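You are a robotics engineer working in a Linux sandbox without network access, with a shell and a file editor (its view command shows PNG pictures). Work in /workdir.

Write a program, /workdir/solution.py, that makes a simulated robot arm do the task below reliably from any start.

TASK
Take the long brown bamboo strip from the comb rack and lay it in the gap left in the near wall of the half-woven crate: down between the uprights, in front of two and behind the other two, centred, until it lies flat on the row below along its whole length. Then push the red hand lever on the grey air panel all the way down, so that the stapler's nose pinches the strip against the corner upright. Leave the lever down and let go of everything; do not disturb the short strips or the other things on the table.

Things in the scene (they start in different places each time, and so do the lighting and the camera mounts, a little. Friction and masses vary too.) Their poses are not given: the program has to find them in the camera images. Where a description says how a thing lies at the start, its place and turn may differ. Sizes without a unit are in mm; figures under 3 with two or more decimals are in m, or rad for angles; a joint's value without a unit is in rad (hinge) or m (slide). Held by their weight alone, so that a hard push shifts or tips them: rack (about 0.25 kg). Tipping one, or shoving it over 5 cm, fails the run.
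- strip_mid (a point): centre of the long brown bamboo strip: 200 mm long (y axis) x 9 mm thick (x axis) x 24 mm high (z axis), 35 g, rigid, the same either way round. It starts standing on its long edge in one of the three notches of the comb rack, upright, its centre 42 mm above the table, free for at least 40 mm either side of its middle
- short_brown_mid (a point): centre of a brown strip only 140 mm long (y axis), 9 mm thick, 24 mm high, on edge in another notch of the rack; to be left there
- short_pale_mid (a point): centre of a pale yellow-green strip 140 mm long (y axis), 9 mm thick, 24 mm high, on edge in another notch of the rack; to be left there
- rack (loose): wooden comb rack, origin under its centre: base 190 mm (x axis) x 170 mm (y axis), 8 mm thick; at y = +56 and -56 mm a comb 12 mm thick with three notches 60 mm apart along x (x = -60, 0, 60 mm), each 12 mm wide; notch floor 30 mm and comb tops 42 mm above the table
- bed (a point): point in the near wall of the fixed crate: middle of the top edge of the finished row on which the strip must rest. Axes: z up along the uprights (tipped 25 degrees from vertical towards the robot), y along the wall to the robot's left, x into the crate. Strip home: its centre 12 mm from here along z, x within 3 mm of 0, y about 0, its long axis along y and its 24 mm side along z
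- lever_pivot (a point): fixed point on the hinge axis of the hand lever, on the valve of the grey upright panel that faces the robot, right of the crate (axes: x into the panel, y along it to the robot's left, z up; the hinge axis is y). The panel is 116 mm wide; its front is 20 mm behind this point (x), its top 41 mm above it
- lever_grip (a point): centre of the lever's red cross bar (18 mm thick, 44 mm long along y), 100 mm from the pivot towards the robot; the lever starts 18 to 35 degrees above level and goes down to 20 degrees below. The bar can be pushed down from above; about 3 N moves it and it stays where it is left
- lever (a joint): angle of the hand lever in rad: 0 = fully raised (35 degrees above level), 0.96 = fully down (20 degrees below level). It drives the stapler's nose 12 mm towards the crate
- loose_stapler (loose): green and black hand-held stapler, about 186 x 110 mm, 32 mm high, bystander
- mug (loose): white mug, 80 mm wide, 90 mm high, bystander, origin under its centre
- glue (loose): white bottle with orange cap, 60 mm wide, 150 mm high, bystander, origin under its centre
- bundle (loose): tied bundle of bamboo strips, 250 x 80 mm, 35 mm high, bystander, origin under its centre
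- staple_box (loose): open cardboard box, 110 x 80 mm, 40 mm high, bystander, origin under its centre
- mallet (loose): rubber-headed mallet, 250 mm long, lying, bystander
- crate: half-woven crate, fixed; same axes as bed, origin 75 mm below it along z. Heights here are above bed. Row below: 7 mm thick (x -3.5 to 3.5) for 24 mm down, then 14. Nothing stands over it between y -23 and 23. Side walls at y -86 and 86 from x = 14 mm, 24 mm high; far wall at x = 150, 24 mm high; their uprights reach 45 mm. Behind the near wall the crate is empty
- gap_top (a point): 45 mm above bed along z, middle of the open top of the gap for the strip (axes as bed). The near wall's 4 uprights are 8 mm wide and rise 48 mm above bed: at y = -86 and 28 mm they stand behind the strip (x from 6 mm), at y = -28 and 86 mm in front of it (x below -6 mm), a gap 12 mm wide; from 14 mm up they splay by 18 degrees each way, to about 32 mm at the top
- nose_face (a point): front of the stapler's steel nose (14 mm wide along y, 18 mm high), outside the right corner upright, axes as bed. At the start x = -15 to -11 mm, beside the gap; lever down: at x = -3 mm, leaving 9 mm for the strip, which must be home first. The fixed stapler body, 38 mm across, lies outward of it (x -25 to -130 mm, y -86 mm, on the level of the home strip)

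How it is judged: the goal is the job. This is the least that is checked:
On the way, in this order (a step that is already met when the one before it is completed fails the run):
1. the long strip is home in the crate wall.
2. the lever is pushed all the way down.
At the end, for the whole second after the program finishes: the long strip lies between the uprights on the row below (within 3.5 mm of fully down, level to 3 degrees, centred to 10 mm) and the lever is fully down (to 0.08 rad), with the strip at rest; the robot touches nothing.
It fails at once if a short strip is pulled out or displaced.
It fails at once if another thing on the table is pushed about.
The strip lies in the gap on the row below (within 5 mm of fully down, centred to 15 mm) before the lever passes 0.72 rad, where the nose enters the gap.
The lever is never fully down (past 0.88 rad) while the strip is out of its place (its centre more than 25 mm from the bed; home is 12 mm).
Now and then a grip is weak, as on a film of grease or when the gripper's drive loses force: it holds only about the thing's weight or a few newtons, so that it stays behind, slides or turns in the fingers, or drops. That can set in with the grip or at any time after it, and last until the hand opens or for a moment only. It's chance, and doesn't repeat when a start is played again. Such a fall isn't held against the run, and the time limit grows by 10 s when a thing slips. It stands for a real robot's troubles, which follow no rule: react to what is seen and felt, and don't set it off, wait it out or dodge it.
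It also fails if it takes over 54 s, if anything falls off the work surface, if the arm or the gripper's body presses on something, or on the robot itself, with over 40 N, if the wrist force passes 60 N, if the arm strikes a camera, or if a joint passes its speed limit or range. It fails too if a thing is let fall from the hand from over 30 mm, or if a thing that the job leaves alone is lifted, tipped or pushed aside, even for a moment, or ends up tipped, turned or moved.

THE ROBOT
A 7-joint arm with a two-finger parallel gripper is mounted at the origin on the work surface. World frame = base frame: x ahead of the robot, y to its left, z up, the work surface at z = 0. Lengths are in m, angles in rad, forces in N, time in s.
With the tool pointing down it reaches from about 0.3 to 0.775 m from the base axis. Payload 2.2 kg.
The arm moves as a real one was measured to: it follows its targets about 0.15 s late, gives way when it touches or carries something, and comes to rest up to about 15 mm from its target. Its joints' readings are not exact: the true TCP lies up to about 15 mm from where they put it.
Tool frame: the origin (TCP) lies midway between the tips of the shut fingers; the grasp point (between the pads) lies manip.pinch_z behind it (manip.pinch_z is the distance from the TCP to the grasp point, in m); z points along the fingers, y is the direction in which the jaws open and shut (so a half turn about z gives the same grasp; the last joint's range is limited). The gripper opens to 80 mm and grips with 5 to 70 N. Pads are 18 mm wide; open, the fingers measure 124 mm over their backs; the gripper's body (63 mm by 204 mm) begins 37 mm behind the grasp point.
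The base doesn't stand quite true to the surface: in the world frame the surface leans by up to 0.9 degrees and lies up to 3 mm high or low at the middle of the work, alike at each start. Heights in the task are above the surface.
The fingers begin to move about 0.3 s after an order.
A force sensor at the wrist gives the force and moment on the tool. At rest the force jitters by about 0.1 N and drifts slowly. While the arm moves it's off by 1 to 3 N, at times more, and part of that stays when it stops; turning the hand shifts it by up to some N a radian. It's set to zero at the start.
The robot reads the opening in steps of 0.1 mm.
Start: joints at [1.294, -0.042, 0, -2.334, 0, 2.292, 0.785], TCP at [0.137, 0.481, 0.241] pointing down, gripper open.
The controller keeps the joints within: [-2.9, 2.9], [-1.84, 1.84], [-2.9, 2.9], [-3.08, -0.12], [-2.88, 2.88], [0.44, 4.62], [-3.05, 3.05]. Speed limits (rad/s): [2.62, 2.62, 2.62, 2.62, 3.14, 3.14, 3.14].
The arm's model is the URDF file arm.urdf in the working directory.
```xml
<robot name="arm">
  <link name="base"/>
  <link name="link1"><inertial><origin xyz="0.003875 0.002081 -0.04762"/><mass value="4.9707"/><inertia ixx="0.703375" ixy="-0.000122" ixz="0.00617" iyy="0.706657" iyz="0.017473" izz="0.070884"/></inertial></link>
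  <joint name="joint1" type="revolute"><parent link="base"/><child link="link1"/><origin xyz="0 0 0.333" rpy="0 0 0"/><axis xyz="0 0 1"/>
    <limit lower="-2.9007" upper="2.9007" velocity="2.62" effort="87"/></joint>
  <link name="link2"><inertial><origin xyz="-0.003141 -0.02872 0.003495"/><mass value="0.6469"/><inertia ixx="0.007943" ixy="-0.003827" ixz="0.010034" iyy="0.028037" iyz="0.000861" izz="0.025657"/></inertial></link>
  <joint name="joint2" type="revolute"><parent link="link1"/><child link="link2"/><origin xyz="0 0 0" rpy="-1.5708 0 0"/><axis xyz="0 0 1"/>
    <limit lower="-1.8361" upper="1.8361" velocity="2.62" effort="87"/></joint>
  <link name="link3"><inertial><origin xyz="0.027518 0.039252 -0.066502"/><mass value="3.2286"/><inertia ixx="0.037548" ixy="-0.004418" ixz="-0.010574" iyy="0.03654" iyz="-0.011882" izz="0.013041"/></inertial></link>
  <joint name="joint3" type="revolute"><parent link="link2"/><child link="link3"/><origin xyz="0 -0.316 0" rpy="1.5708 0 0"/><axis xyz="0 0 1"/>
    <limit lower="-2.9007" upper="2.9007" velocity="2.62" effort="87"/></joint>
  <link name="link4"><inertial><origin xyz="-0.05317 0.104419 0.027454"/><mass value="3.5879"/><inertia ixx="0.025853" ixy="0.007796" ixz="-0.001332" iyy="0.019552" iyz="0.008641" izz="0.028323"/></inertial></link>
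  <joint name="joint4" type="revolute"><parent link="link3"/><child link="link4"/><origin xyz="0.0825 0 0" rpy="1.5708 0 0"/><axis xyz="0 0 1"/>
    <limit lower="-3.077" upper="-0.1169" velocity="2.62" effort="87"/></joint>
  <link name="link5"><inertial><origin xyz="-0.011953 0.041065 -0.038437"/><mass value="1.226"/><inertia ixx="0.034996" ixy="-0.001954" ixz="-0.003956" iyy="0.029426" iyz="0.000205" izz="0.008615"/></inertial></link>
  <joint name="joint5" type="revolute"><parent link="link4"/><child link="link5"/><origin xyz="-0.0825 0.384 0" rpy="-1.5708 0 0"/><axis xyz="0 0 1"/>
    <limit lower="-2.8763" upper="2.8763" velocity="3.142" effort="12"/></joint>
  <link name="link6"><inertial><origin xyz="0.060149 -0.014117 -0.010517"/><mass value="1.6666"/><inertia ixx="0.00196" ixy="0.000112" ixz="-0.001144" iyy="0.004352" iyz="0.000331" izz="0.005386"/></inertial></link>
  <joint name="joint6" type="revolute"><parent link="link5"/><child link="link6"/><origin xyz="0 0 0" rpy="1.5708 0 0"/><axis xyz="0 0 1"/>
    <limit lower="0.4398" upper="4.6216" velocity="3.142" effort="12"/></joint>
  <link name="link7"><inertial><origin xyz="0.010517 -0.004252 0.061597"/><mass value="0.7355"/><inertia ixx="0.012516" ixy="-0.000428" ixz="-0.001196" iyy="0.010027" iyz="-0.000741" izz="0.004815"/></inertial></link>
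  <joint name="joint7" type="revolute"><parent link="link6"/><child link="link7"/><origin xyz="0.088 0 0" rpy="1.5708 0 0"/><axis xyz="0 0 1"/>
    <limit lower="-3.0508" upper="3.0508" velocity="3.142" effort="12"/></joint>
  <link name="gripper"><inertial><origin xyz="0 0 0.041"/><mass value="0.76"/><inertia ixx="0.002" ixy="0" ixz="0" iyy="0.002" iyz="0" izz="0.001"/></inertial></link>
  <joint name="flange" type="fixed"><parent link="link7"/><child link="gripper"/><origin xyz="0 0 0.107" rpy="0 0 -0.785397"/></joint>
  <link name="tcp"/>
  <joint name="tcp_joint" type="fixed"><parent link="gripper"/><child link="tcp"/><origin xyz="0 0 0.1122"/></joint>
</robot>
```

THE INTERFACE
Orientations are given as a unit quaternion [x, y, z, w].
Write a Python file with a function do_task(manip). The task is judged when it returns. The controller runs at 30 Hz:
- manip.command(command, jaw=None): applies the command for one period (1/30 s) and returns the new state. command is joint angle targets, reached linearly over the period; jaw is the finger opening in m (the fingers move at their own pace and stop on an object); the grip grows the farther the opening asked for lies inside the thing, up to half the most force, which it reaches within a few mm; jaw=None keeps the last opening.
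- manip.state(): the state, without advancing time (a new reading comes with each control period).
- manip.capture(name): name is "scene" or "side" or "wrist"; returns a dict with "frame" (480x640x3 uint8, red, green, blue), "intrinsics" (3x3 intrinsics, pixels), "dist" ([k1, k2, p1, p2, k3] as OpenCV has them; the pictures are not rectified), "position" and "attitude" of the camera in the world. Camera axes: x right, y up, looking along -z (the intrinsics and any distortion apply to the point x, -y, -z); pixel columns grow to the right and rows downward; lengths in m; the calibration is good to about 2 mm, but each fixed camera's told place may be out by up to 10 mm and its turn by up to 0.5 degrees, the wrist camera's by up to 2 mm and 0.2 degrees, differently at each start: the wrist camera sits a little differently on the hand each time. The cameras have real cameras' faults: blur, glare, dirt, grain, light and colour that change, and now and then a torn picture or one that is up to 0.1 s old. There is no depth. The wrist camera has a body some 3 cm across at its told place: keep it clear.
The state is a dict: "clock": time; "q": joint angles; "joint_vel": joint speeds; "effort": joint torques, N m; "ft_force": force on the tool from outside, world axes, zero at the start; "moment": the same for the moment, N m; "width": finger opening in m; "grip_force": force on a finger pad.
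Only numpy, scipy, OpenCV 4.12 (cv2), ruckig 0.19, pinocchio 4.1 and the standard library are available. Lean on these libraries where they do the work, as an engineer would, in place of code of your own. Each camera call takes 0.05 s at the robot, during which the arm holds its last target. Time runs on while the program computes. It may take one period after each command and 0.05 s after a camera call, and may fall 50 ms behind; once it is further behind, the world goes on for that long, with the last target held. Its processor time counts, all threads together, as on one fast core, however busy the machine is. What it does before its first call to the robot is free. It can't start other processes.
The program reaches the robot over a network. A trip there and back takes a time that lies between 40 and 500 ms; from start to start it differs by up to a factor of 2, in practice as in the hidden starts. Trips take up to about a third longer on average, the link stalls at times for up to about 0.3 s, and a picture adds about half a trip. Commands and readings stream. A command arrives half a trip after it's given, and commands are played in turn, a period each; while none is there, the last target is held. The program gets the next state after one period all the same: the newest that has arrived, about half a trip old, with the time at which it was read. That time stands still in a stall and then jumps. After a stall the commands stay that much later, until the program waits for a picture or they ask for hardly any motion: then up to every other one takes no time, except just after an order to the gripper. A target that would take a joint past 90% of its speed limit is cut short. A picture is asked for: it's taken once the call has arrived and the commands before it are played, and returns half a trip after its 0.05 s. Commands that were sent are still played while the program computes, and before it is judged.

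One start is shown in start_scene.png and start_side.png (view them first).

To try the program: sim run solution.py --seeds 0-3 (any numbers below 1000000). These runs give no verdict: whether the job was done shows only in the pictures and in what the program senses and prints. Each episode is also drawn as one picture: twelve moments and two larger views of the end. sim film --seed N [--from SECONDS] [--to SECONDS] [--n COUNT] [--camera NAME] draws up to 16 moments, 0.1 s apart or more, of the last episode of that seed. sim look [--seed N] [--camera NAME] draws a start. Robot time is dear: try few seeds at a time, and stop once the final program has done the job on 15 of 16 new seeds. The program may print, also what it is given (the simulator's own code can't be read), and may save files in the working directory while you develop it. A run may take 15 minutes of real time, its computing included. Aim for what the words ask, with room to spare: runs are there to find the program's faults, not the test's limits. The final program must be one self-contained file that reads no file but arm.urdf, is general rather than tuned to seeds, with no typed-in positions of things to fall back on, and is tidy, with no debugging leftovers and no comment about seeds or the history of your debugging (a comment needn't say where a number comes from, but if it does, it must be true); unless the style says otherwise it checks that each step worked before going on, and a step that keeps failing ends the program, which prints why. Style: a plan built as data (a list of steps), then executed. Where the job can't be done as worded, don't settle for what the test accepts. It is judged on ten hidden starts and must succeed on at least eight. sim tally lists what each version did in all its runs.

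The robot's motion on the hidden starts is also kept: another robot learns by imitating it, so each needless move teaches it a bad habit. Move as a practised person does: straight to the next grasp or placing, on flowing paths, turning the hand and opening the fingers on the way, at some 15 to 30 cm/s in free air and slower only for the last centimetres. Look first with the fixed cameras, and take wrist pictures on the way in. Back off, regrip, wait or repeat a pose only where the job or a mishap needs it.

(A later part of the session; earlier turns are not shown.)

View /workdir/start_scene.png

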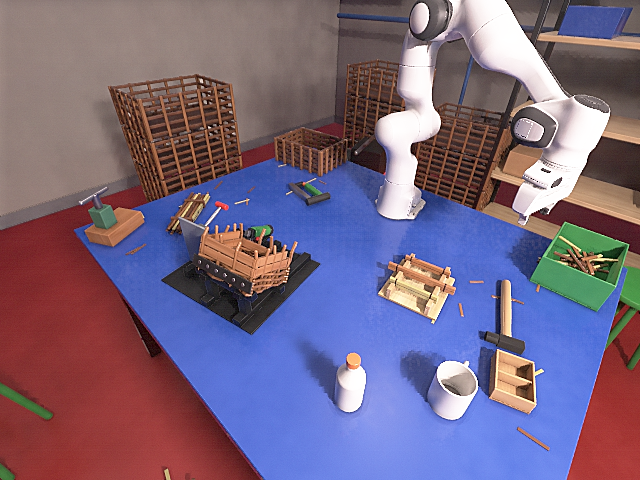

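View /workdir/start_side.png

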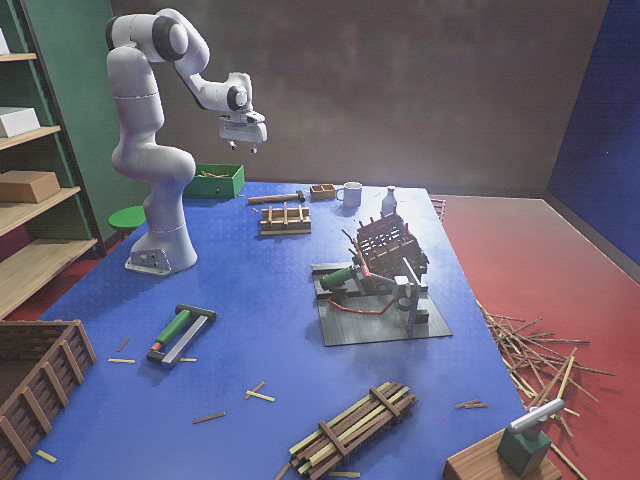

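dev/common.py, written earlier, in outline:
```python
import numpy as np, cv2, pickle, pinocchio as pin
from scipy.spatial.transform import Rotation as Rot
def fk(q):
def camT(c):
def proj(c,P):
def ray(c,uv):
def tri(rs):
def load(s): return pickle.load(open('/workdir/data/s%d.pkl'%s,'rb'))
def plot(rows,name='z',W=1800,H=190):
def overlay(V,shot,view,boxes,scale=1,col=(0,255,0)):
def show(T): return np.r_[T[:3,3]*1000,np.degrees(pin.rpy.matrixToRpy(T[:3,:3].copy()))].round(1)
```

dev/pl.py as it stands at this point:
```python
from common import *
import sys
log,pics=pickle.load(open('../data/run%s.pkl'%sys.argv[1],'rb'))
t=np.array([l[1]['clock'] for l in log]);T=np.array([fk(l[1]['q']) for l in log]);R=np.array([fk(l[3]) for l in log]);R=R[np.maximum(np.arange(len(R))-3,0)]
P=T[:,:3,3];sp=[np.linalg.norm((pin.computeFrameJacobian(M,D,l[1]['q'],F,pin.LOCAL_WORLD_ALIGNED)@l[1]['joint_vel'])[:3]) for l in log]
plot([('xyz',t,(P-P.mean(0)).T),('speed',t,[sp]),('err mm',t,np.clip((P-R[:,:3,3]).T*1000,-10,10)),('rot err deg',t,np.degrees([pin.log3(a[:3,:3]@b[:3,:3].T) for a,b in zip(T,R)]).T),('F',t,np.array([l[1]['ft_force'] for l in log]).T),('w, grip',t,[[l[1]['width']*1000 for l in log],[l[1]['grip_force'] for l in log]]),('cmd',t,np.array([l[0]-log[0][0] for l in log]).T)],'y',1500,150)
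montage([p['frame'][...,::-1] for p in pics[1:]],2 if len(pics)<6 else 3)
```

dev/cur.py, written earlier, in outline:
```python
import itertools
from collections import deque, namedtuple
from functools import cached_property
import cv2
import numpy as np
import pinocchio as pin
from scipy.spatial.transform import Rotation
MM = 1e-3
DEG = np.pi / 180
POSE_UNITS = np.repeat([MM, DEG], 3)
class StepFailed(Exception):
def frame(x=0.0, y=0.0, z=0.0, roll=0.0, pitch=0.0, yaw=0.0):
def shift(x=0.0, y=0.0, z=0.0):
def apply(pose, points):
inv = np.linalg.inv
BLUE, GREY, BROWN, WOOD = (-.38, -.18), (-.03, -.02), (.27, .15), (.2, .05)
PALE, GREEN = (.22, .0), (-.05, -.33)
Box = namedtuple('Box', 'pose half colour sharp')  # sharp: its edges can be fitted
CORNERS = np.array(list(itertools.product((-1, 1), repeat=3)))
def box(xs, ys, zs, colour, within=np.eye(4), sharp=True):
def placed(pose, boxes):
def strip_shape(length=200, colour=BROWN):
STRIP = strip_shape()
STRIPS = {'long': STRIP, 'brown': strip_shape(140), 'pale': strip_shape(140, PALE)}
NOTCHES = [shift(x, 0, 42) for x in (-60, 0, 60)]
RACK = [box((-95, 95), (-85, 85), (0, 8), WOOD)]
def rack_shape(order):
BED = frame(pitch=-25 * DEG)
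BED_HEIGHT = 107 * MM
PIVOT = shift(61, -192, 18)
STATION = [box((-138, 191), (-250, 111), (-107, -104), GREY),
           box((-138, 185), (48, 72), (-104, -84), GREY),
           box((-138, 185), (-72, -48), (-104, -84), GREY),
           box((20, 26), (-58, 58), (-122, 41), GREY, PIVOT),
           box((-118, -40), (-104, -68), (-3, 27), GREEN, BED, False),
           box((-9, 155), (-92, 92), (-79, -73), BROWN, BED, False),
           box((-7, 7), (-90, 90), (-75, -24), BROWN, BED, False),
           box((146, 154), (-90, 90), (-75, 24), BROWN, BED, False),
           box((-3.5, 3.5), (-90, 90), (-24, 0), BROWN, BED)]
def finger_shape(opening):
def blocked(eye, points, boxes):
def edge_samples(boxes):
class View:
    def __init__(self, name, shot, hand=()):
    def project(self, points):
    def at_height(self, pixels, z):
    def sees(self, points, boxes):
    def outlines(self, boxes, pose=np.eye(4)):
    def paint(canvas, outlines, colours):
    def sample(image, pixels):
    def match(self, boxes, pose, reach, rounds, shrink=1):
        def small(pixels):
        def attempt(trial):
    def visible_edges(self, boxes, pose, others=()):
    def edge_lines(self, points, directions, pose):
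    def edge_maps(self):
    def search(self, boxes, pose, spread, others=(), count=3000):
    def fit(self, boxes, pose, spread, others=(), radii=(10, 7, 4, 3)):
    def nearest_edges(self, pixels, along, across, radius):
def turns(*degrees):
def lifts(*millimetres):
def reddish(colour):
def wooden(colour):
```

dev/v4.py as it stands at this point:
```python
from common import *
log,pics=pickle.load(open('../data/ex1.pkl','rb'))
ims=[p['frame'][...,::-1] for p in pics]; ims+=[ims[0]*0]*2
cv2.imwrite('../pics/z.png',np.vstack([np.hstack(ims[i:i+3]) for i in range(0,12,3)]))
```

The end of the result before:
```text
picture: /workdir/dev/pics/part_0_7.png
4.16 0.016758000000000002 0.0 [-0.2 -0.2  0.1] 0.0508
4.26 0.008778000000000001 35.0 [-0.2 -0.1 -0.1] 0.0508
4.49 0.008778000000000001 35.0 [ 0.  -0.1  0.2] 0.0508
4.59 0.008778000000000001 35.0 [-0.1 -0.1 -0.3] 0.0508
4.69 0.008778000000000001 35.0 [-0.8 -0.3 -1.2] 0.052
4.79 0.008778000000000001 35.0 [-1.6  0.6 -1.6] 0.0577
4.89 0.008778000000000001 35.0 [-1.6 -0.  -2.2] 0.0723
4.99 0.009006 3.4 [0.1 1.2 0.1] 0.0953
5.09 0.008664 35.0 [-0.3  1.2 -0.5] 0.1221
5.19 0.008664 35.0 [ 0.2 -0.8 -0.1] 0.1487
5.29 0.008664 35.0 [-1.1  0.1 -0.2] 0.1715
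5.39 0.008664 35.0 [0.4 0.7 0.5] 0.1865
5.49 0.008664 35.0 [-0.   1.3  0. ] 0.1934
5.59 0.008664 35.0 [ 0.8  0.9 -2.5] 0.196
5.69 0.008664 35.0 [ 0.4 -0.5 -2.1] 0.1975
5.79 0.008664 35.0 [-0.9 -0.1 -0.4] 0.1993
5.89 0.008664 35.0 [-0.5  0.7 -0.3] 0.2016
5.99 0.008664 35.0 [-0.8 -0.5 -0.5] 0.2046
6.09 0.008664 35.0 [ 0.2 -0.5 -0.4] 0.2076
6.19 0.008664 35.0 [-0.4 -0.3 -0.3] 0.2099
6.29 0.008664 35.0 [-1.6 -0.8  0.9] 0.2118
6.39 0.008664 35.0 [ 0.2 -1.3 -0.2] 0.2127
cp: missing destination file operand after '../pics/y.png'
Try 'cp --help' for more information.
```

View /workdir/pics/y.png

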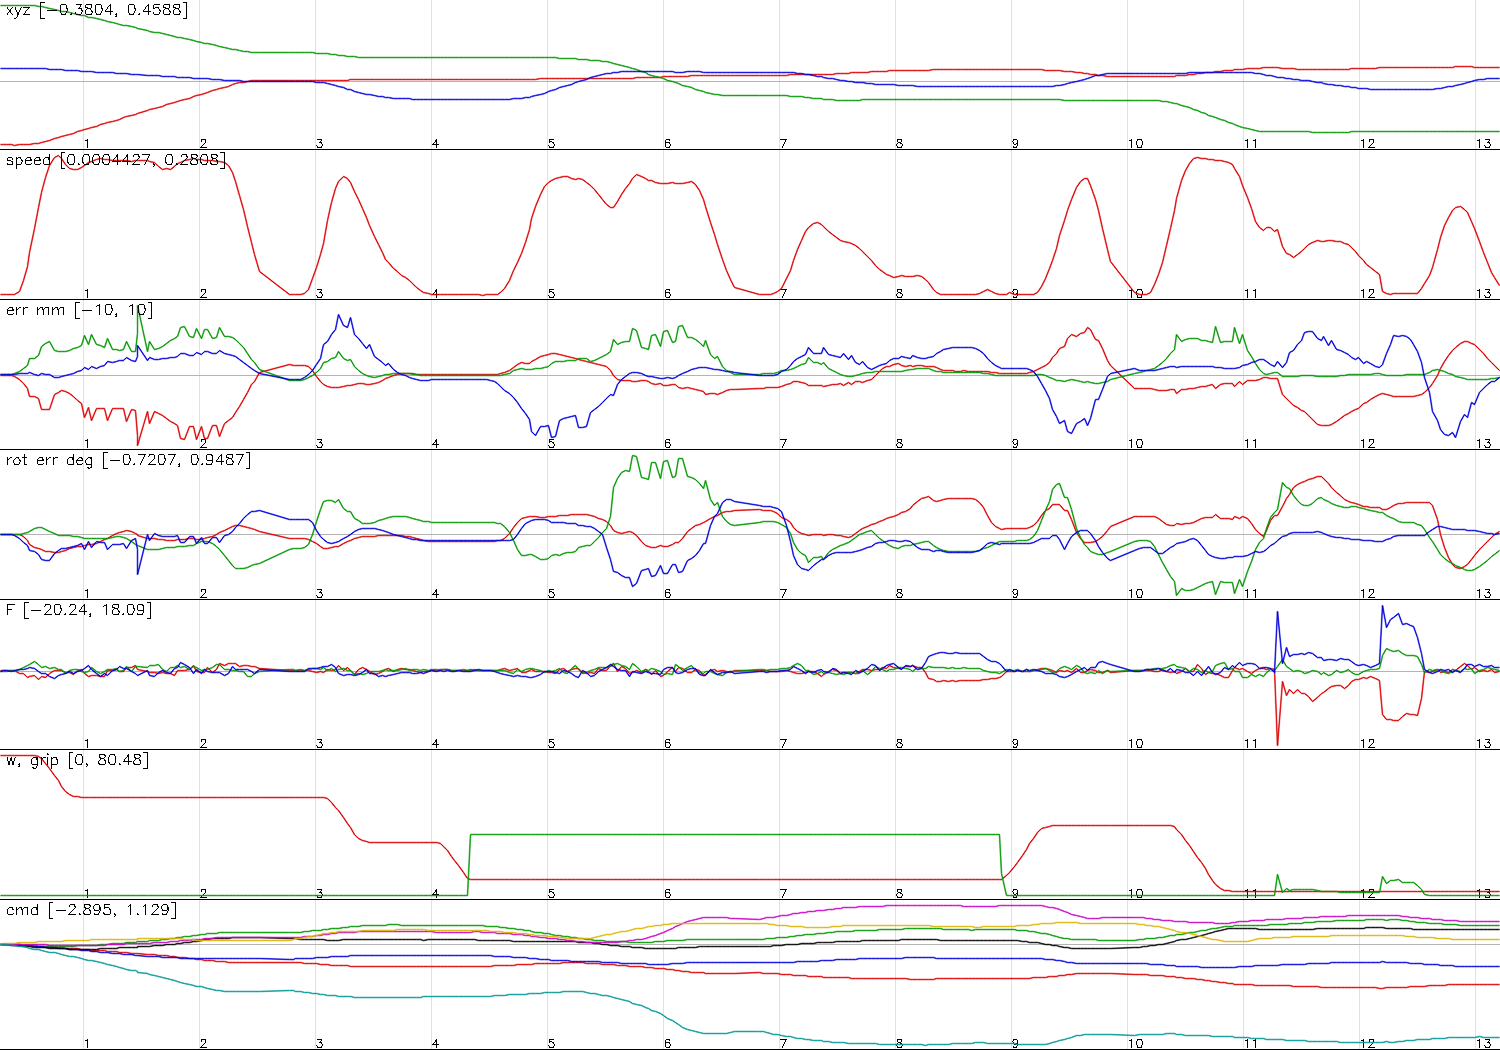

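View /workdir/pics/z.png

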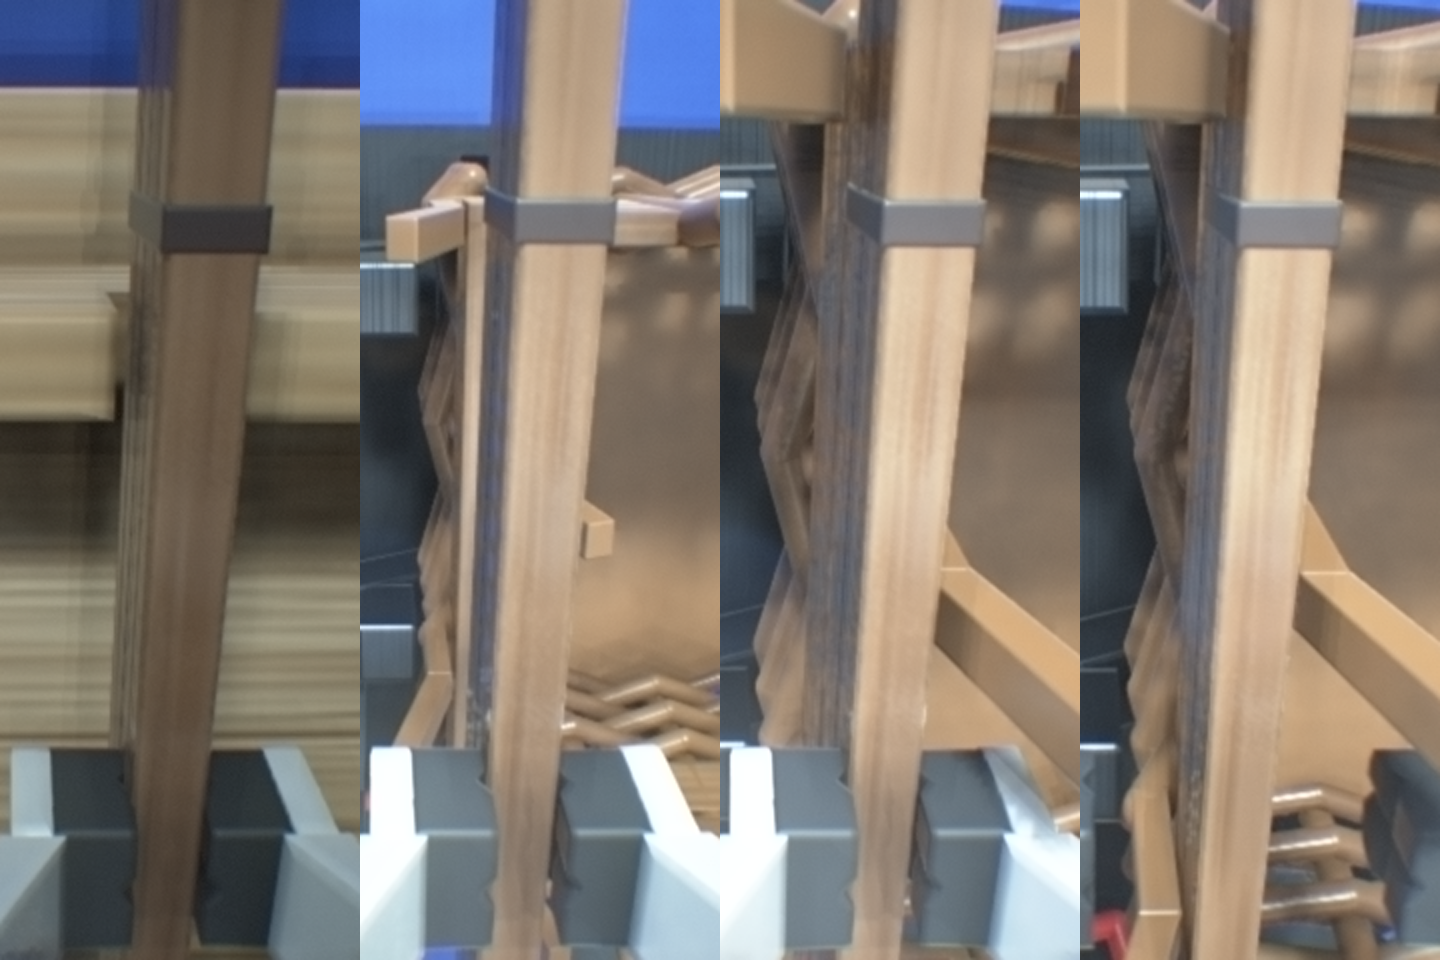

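```bash
cd /workdir/dev; rm -rf pics; cat > t6.py <<'E'
from common import *
import sys,itertools
ims=[]
for s in sys.argv[1:]:
    log,pics=pickle.load(open('../data/run%s.pkl'%s,'rb'))
    k=[i for i,l in enumerate(log) if l[1]['grip_force']>25 and l[1]['width']>.005]
    print(s,[(a,len(list(b))) for a,b in itertools.groupby((round(l[1]['width']*1000,1),round(l[1]['grip_force'])) for l in log[k[0]:k[-1]])])
    ims.append(pics[3 if s=='7' else 2]['frame'][:,300:490,::-1])
montage(ims,9)
E
python3 t6.py 1 2 3 4 5 6 7 8 9
```

View /workdir/pics/z.png

```text
1 [((8.8, 35), 131)]
2 [((8.8, 33), 1), ((8.8, 35), 138)]
3 [((8.8, 32), 1), ((8.8, 35), 131)]
4 [((8.8, 33), 1), ((8.8, 35), 148)]
5 [((8.8, 35), 122)]
6 [((8.8, 35), 133)]
7 [((8.8, 35), 16), ((8.9, 20), 1), ((9.0, 6), 1), ((9.0, 3), 2), ((8.7, 35), 107)]
8 [((8.8, 32), 1), ((8.8, 35), 47), ((8.9, 11), 1), ((9.0, 6), 1), ((9.0, 5), 42), ((8.8, 35), 31)]
9 [((8.8, 32), 1), ((8.8, 35), 135)]
```

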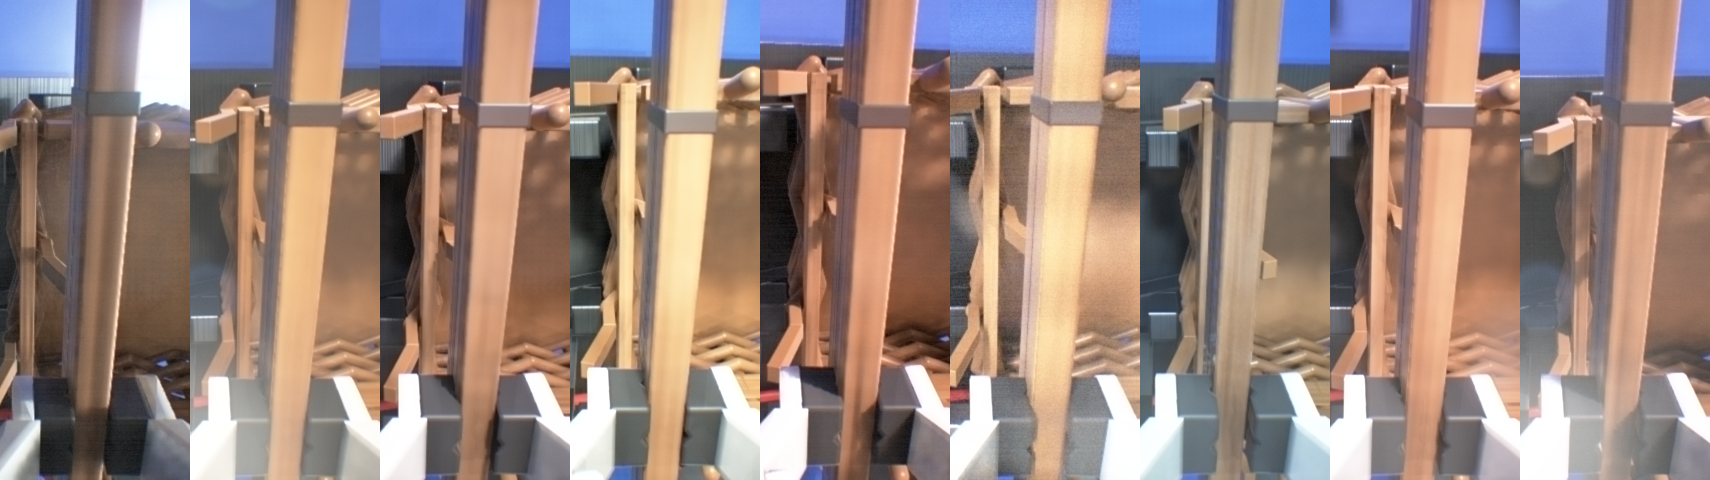

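```bash
cd /workdir/dev; cat > t7.py <<'E'
from common import *
import sys
for s in sys.argv[1:]:
    log,pics=pickle.load(open('../data/run%s.pkl'%s,'rb'))
    f=np.array([l[1]['ft_force'] for l in log]);m=np.array([l[1]['moment'] for l in log]);w=np.array([l[1]['width'] for l in log])
    k=[i for i,l in enumerate(log) if l[1]['grip_force']>25 and l[1]['width']>.005][-1]
    i=k-12;R=fk(log[i][1]['q'])[:3,:3]@np.array([[0,1,0],[1,0,0],[0,0,-1]])
    print(s,'seat F',((f[i]-f[k+8])@R).round(1),'M',((m[i]-m[k+8])@R).round(2),'after open',((f[k+2]-f[k+8])@R).round(1),end=' ')
    i=np.flatnonzero(np.linalg.norm(f,axis=1)>8)[-1];R=fk(log[i][1]['q'])[:3,:3]@np.array([[0,1,0],[1,0,0],[0,0,-1]])
    print('lever F',((f[i-4]-f[-1])@R).round(1),'M',((m[i-4]-m[-1])@R).round(2))
E
python3 t7.py 1 2 3 4 5 6 7 8 9; python3 pl.py 5; cd ..; sim film --seed 5 --from 7.6 --to 8.8 --n 4 --camera wrist
```

View /workdir/pics/y.png

```text
1 seat F [-0.1  1.6  5.1] M [-0.12  0.04 -0.  ] after open [-0.2  0.5 -0.4] lever F [-7.1  6.5 14.2] M [1.54 1.52 0.06]
2 seat F [-5.   0.4 15.1] M [ 0.46  1.26 -0.01] after open [-0.4 -0.1  0.5] lever F [-7.7  1.4 13.3] M [0.38 1.76 0.01]
3 seat F [-4.9  1.1 17.2] M [0.34 1.24 0.03] after open [-0.1 -0.1 -0.7] lever F [-6.7  4.4 13.2] M [0.85 1.55 0.04]
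4 seat F [-4.1  0.1 17.5] M [0.5  1.04 0.03] after open [ 0.1 -0.2  0.6] lever F [-7.4  4.7 13.2] M [1.03 1.77 0.03]
5 seat F [-5.8  0.  16.7] M [ 0.43  1.34 -0.09] after open [-0.4  0.1 -0.2] lever F [-7.   3.4 12.5] M [0.78 1.72 0.01]
6 seat F [-2.7 -0.1 11.3] M [ 0.29  0.67 -0.05] after open [-0.3  0.5  0.5] lever F [-6.1  1.6 15. ] M [0.43 1.44 0.02]
7 seat F [-5.7  0.3 22.4] M [ 0.38  1.45 -0.07] after open [ 0.4 -0.1  0.2] lever F [-5.7  2.  16.7] M [0.63 1.41 0.01]
8 seat F [-3.4 -1.2 14.5] M [0.19 0.92 0.04] after open [-0.1  0.2  0.1] lever F [-9.   2.3 17.7] M [0.67 1.96 0.05]
9 seat F [-4.7  1.2 16.2] M [ 0.59  1.17 -0.01] after open [-0.2 -0.   0.4] lever F [-6.5  5.  11.3] M [1.   1.61 0.03]
picture: /workdir/pics/part_0_5.png
```

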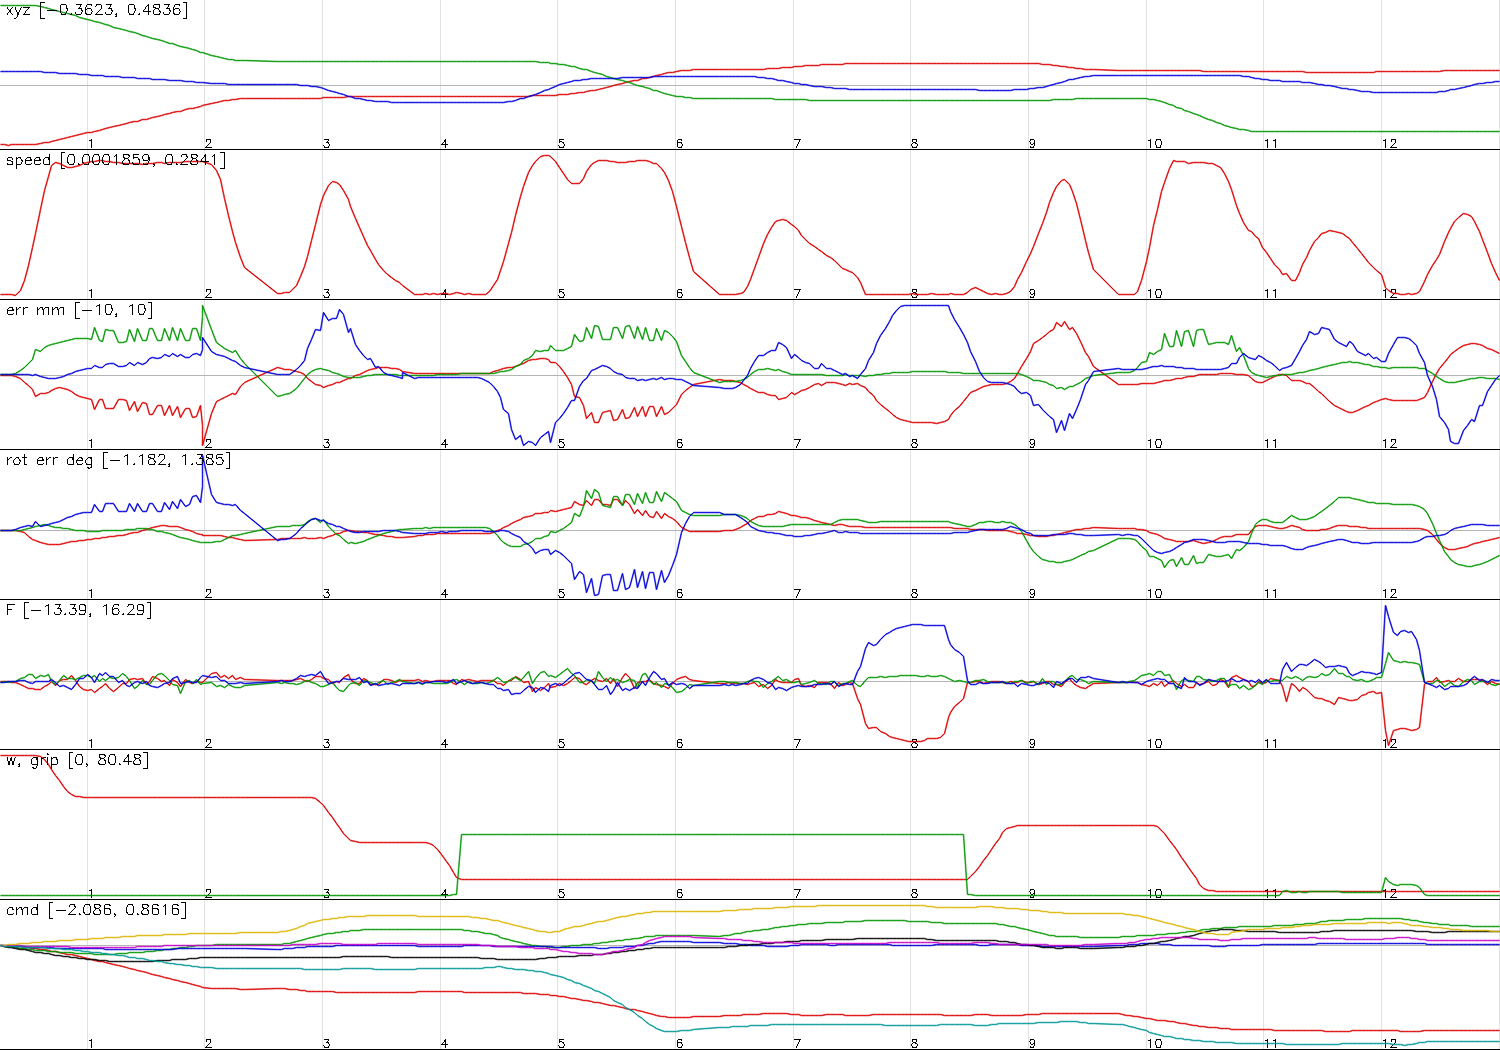

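```bash
cd /workdir/dev; cat > t8.py <<'E'
from common import *
import cur as V
ims=[]
for s in (2,3,4,5,6,8,9):
    log,pics=pickle.load(open('../data/run%d.pkl'%s,'rb'))
    _,S=V.spot_station(V.View('scene',pics[0]));S=S@V.frame(z=.008,pitch=-.035);out=[]
    for i in (2,3):
        p=pics[i];H=fk(p['s']['q']);v=V.View('wrist',p,V.placed(H,V.finger_shape(p['s']['width'])))
        oth=V.placed(H@V.inv(V.GRIP) if i==2 else S@V.HOME,V.STRIP)
        sc,S=V.measure(v,V.STATION,S,V.ROUGH if i==2 else (4,4,4,1,1,1),oth);out.append(S)
        if s in(3,5):ims.append(overlay(V,p,v,V.placed(S,V.STATION)+oth,2)[:,:900])
        out.append(v.fit(V.STATION[3:],S,(9,9,9,2,2,2),oth,(4,3,3))[1])
    print(s,*[show(V.inv(out[0]@V.BED)@o@V.BED) for o in out[1:]])
montage(ims,2)
E
python3 t8.py
```

View /workdir/pics/z.png

```text
2 [-0.4  0.8  4.7  0.5 -1.1 -0.1] [-0.1  0.6  3.5 -0.2 -0.6 -0.2] [ 1.   0.7  3.7 -0.3 -2.1 -0.3]
3 [-0.4  1.6  5.2  1.   1.  -0. ] [ 0.9  0.8  4.3 -0.2 -0.8 -0.3] [-0.1  1.2  5.1  0.1 -0.1  0.1]
4 [-0.2  0.7  5.2  0.7  0.3  0.1] [ 1.5  1.3  0.8  0.5  0.  -0. ] [ 0.3  2.3  2.5  1.4  1.4 -0. ]
5 [-0.6  0.4  5.8  0.3  0.2 -0.4] [ 0.6  0.7  4.4 -0.3 -1.3 -0.3] [-0.2  1.3  5.4  0.2 -0.4 -0.2]
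6 [-0.3  0.4  2.2  0.1  0.7 -0.2] [ 0.5  1.6  2.4 -0.2 -0.6 -0.1] [ 0.7  1.7  2.7 -0.  -1.  -0.2]
8 [-0.3  0.2  3.8  0.  -0.1 -0.1] [ 0.6  0.8  3.1 -0.4 -0.5 -0.1] [-0.7  1.6  4.9  0.2  0.9  0.1]
9 [-0.5  1.2  4.2  0.7  0.3 -0.2] [ 0.2  0.7  3.2 -0.2 -0.7 -0.1] [ 0.9  0.9  3.5 -0.1 -1.8 -0.2]
```

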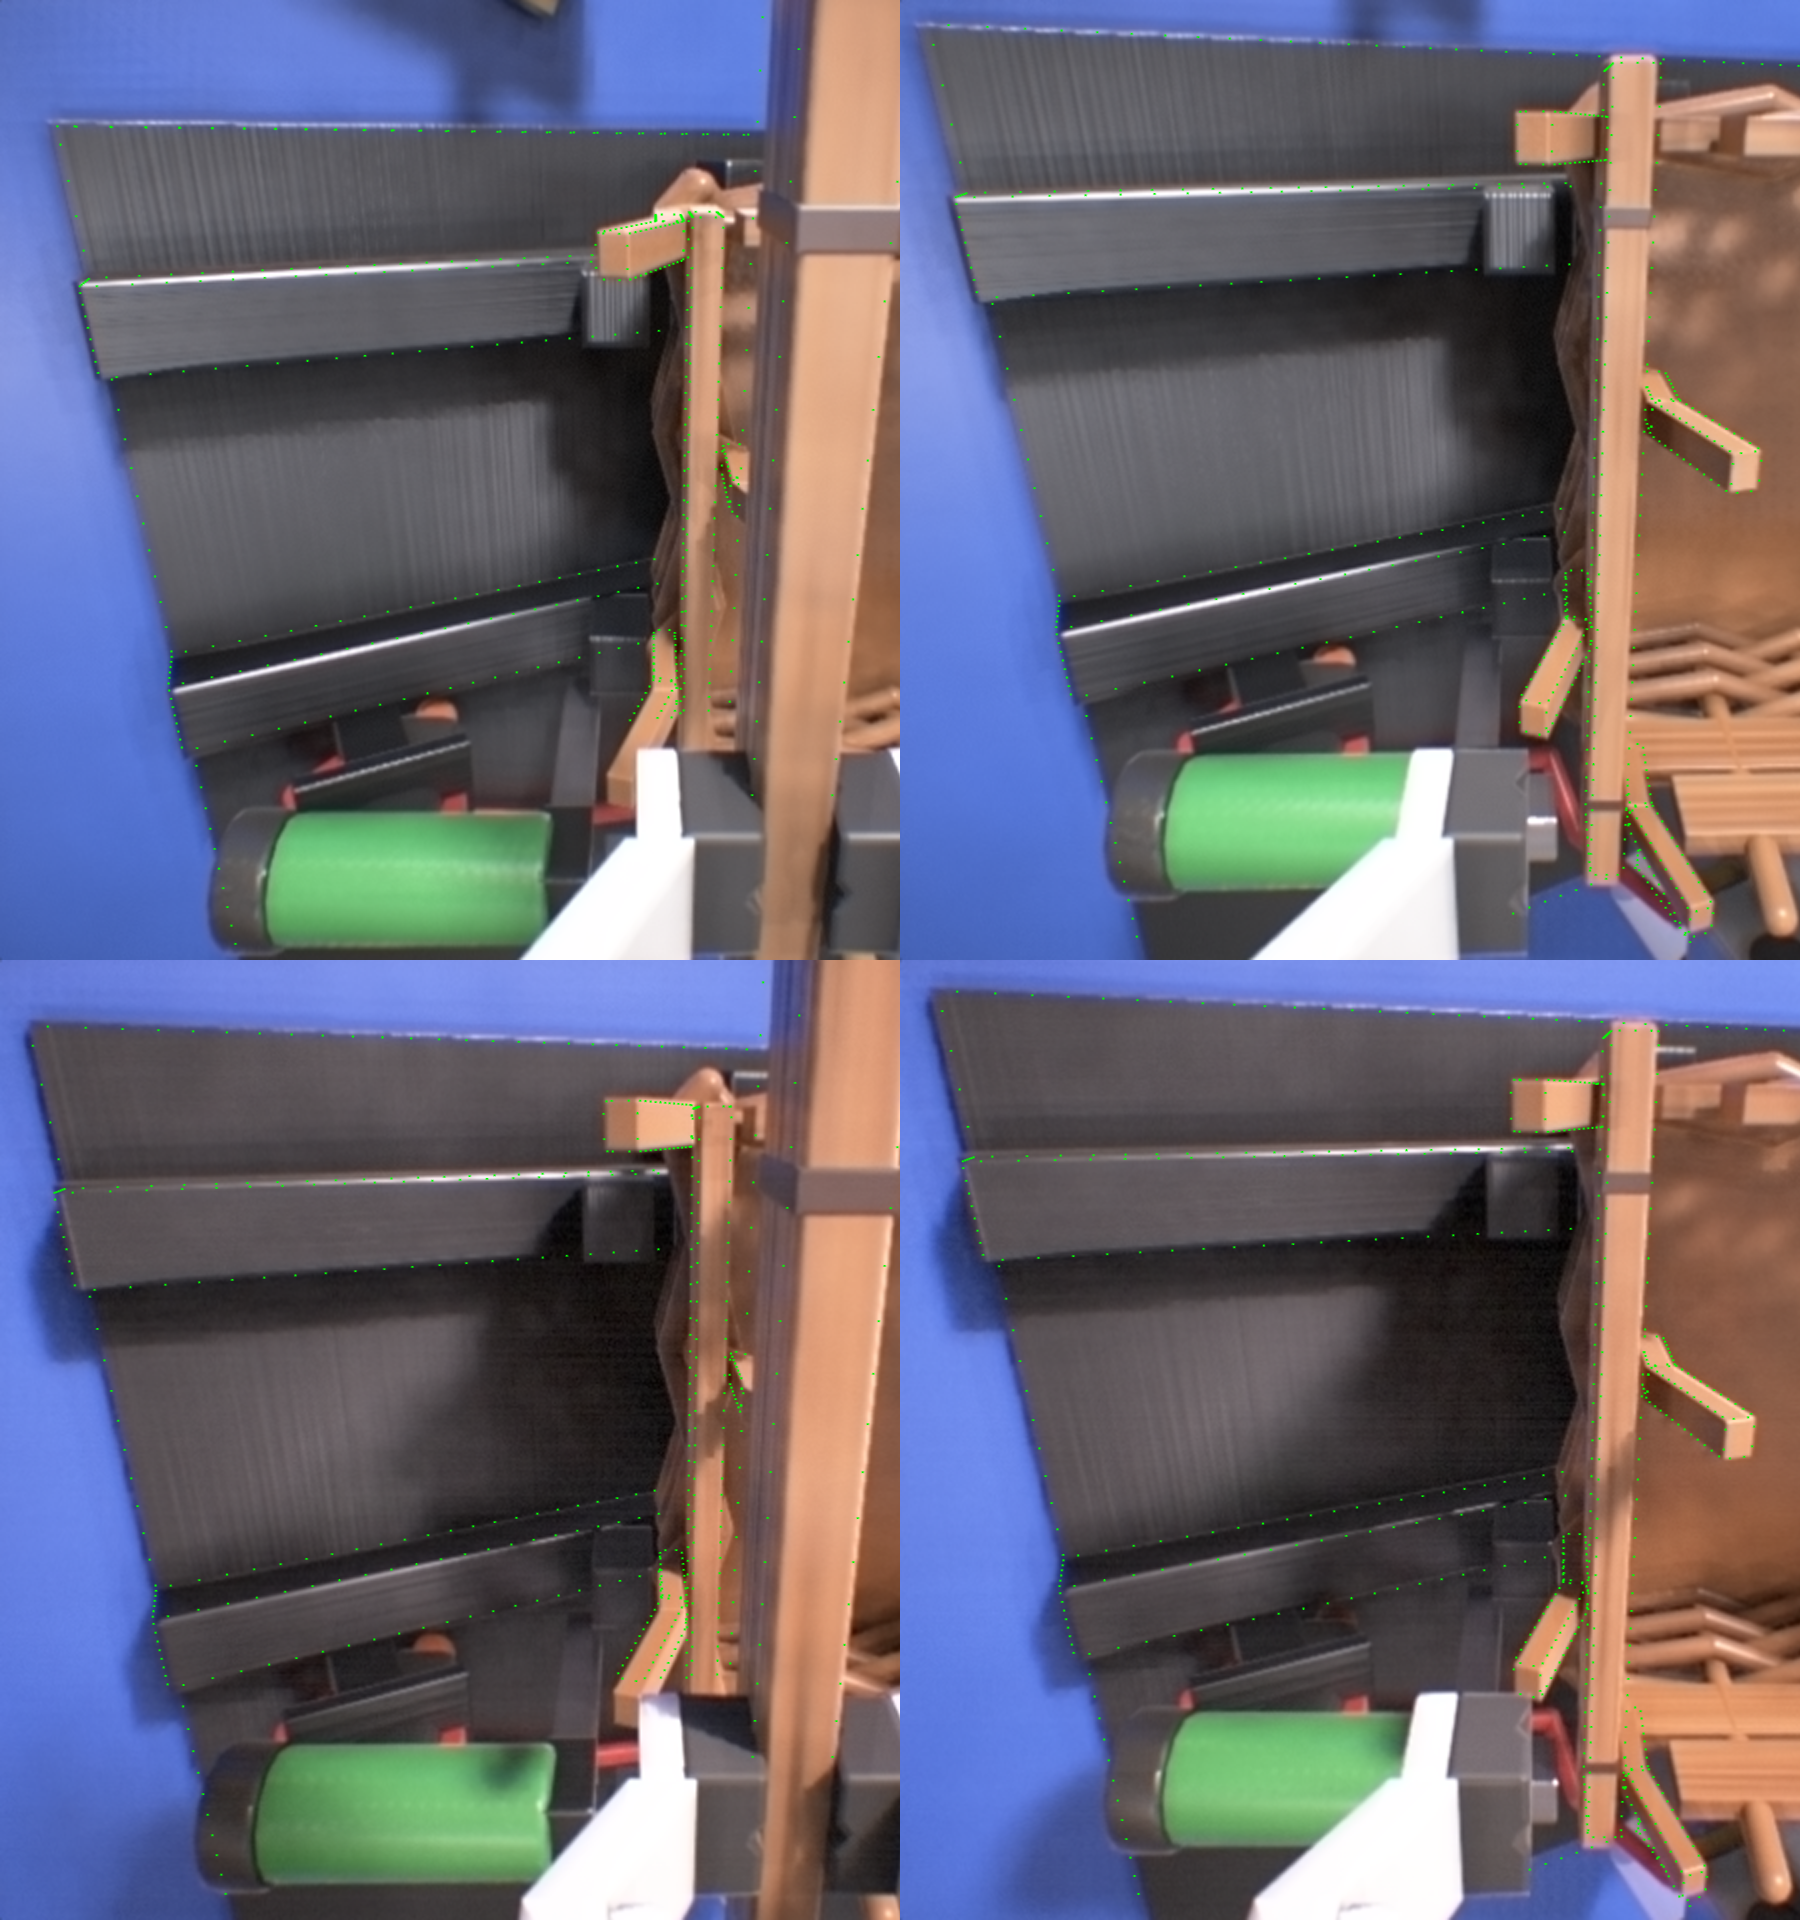

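```bash
cd /workdir/dev; cat > cal.py <<'E'
from common import *
import cur as V
names='px0 px1 py0 py1 pz rx0 ry rw rz vx vy vz vt'.split()
th=np.array([-138,191,-250,111,-104,-138,60,12.2,-84,61,-192,18,6.2])+.013
def model(t):
    px0,px1,py0,py1,pz,rx0,ry,rw,rz,vx,vy,vz,vt=t
    return [V.box((px0,px1),(py0,py1),(pz-2,pz),V.GREY),V.box((rx0,185),(ry-rw,ry+rw),(pz,rz),V.GREY),V.box((rx0,185),(-ry-rw,-ry+rw),(pz,rz),V.GREY),V.box((vx+20,vx+20+vt),(vy-58,vy+58),(pz,vz+41),V.GREY)]+V.STATION[4:]
views=[]
def mk(p):H=fk(p['s']['q']);return V.View('wrist',p,V.placed(H,V.finger_shape(p['s']['width']))),H
log,pics=pickle.load(open('../data/ex1.pkl','rb'));S=V.frame(.597,-.087,.115,*np.radians([-1.2,-2.3,12.7]))
for i in (3,4,5,6,7,8):
    v,H=mk(pics[i]);views.append([v,V.measure(v,V.STATION,S,(5,5,5,1,1,1))[1],[]])
for s in (1,2,3,4,5,6,7,8,9):
    log,pics=pickle.load(open('../data/run%d.pkl'%s,'rb'))
    _,S=V.spot_station(V.View('scene',pics[0]));S=S@V.frame(z=.008,pitch=-.035)
    for i in ((3,4,6) if s==7 else (2,3)):
        v,H=mk(pics[i]);oth=V.placed(H@V.inv(V.GRIP) if pics[i]['s']['width']<.012 else S@V.HOME,V.STRIP)
        sc,S=V.measure(v,V.STATION,S,V.ROUGH if i==2+(s==7) else (4,4,4,1,1,1),oth);views.append([v,S,oth])
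n=len(th)
for it in range(14):
    m=model(th);P,Dr=V.edge_samples(m);dP=[(V.edge_samples(model(th+1e-4*e))[0]-P)/1e-4 for e in np.eye(n)]
    A=[];b=[];W=[]
    for k,(v,S,oth) in enumerate(views):
        seen=np.flatnonzero(v.sees(V.apply(S,P),V.placed(S,m)+oth));_,f=np.unique(v.project(V.apply(S,P[seen]))//4@(1,1000),return_index=True);seen=seen[f];p=P[seen]
        px,al,ac=v.edge_lines(p,Dr[seen],S);off,w=v.nearest_edges(px,al,ac,4 if it<8 else 3)
        a=np.zeros((len(p),n+6*len(views)))
        for j in range(n):a[:,j]=((v.project(V.apply(S,p+.01*dP[j][seen]))-px)*ac).sum(1)/.01
        for j in range(6):a[:,n+6*k+j]=((v.project(V.apply(S@pin.exp6(1e-5*np.eye(6)[j]).homogeneous,p))-px)*ac).sum(1)/1e-2
        A.append(a);b.append(off);W.append(w)
    A=np.vstack(A);b=np.concatenate(b);W=np.concatenate(W);x=np.zeros(A.shape[1])
    for sc in (2,1.5,1,1):
        w=W/(1+((b-A@x)/sc)**2);x=np.linalg.solve(A.T*w@A+.01*np.eye(len(x)),A.T*w@b)
    th=th+x[:n]
    for k,vw in enumerate(views):vw[1]=vw[1]@pin.exp6(1e-3*x[n+6*k:n+6*k+6]).homogeneous
    if it%3==1:print(round(np.mean(abs(b)<1),3),dict(zip(names,th.round(1).tolist())))
for v in views[:12]:print(show(v[1]))
def ry(i,uv):
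    v,S,_=views[i];u=cv2.undistortPoints(np.array([[uv]],float),v.K,np.array([-.0516,.06,0,0,0]))[0,0];T=V.inv(S)@v.pose;d=T[:3,:3]@np.r_[u,1];return T[:3,3],d/np.linalg.norm(d)
print('red',tri([ry(4,(355,404)),ry(5,(335,332))])*1000,'rod',tri([ry(3,(418,420)),ry(4,(435,343)),ry(5,(470,299))])*1000)
E
python3 cal.py
```

```text
0.594 {'px0': -134.1, 'px1': 193.7, 'py0': -248.3, 'py1': 109.2, 'pz': -103.2, 'rx0': -133.7, 'ry': 59.6, 'rw': 11.5, 'rz': -84.6, 'vx': 61.0, 'vy': -189.6, 'vz': 19.9, 'vt': 6.8}
0.659 {'px0': -132.8, 'px1': 194.6, 'py0': -246.8, 'py1': 108.6, 'pz': -102.9, 'rx0': -132.5, 'ry': 59.4, 'rw': 11.4, 'rz': -85.1, 'vx': 60.7, 'vy': -189.2, 'vz': 20.7, 'vt': 6.9}
0.666 {'px0': -132.7, 'px1': 194.2, 'py0': -246.6, 'py1': 108.6, 'pz': -102.6, 'rx0': -132.5, 'ry': 59.4, 'rw': 11.4, 'rz': -85.2, 'vx': 60.6, 'vy': -189.1, 'vz': 20.8, 'vt': 6.8}
0.673 {'px0': -132.7, 'px1': 193.7, 'py0': -246.5, 'py1': 108.5, 'pz': -102.5, 'rx0': -132.5, 'ry': 59.3, 'rw': 11.3, 'rz': -85.3, 'vx': 60.6, 'vy': -189.0, 'vz': 20.8, 'vt': 6.9}
0.673 {'px0': -132.7, 'px1': 193.2, 'py0': -246.4, 'py1': 108.5, 'pz': -102.4, 'rx0': -132.5, 'ry': 59.3, 'rw': 11.3, 'rz': -85.3, 'vx': 60.4, 'vy': -188.9, 'vz': 20.9, 'vt': 6.8}
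[596.2 -83.4 120.6  -0.5  -1.5  12.7]
[595.1 -84.7 117.5  -0.6  -0.9  12.8]
[598.  -89.  116.1  -0.9  -1.6  12.6]
[587.7 -87.8 113.1  -0.2   0.3  12.5]
[594.  -89.6 114.8  -1.1  -0.7  12.4]
[594.6 -91.2 111.6  -1.8  -1.4  12.4]
[594.8 -85.  118.   -0.4  -0.9  12.6]
[594.3 -85.4 116.7  -0.5  -0.7  12.6]
[661.  -49.2 119.9   0.9  -1.8 -11.6]
[660.5 -48.7 120.3   0.9  -1.8 -11.6]
[594.4 -95.4 118.9  -0.4  -1.4   2. ]
[594.  -95.2 118.9  -0.4  -1.4   2. ]
red [ -26.2545 -191.6587   61.0929] rod [  51.7072 -193.2767   22.1643]
```

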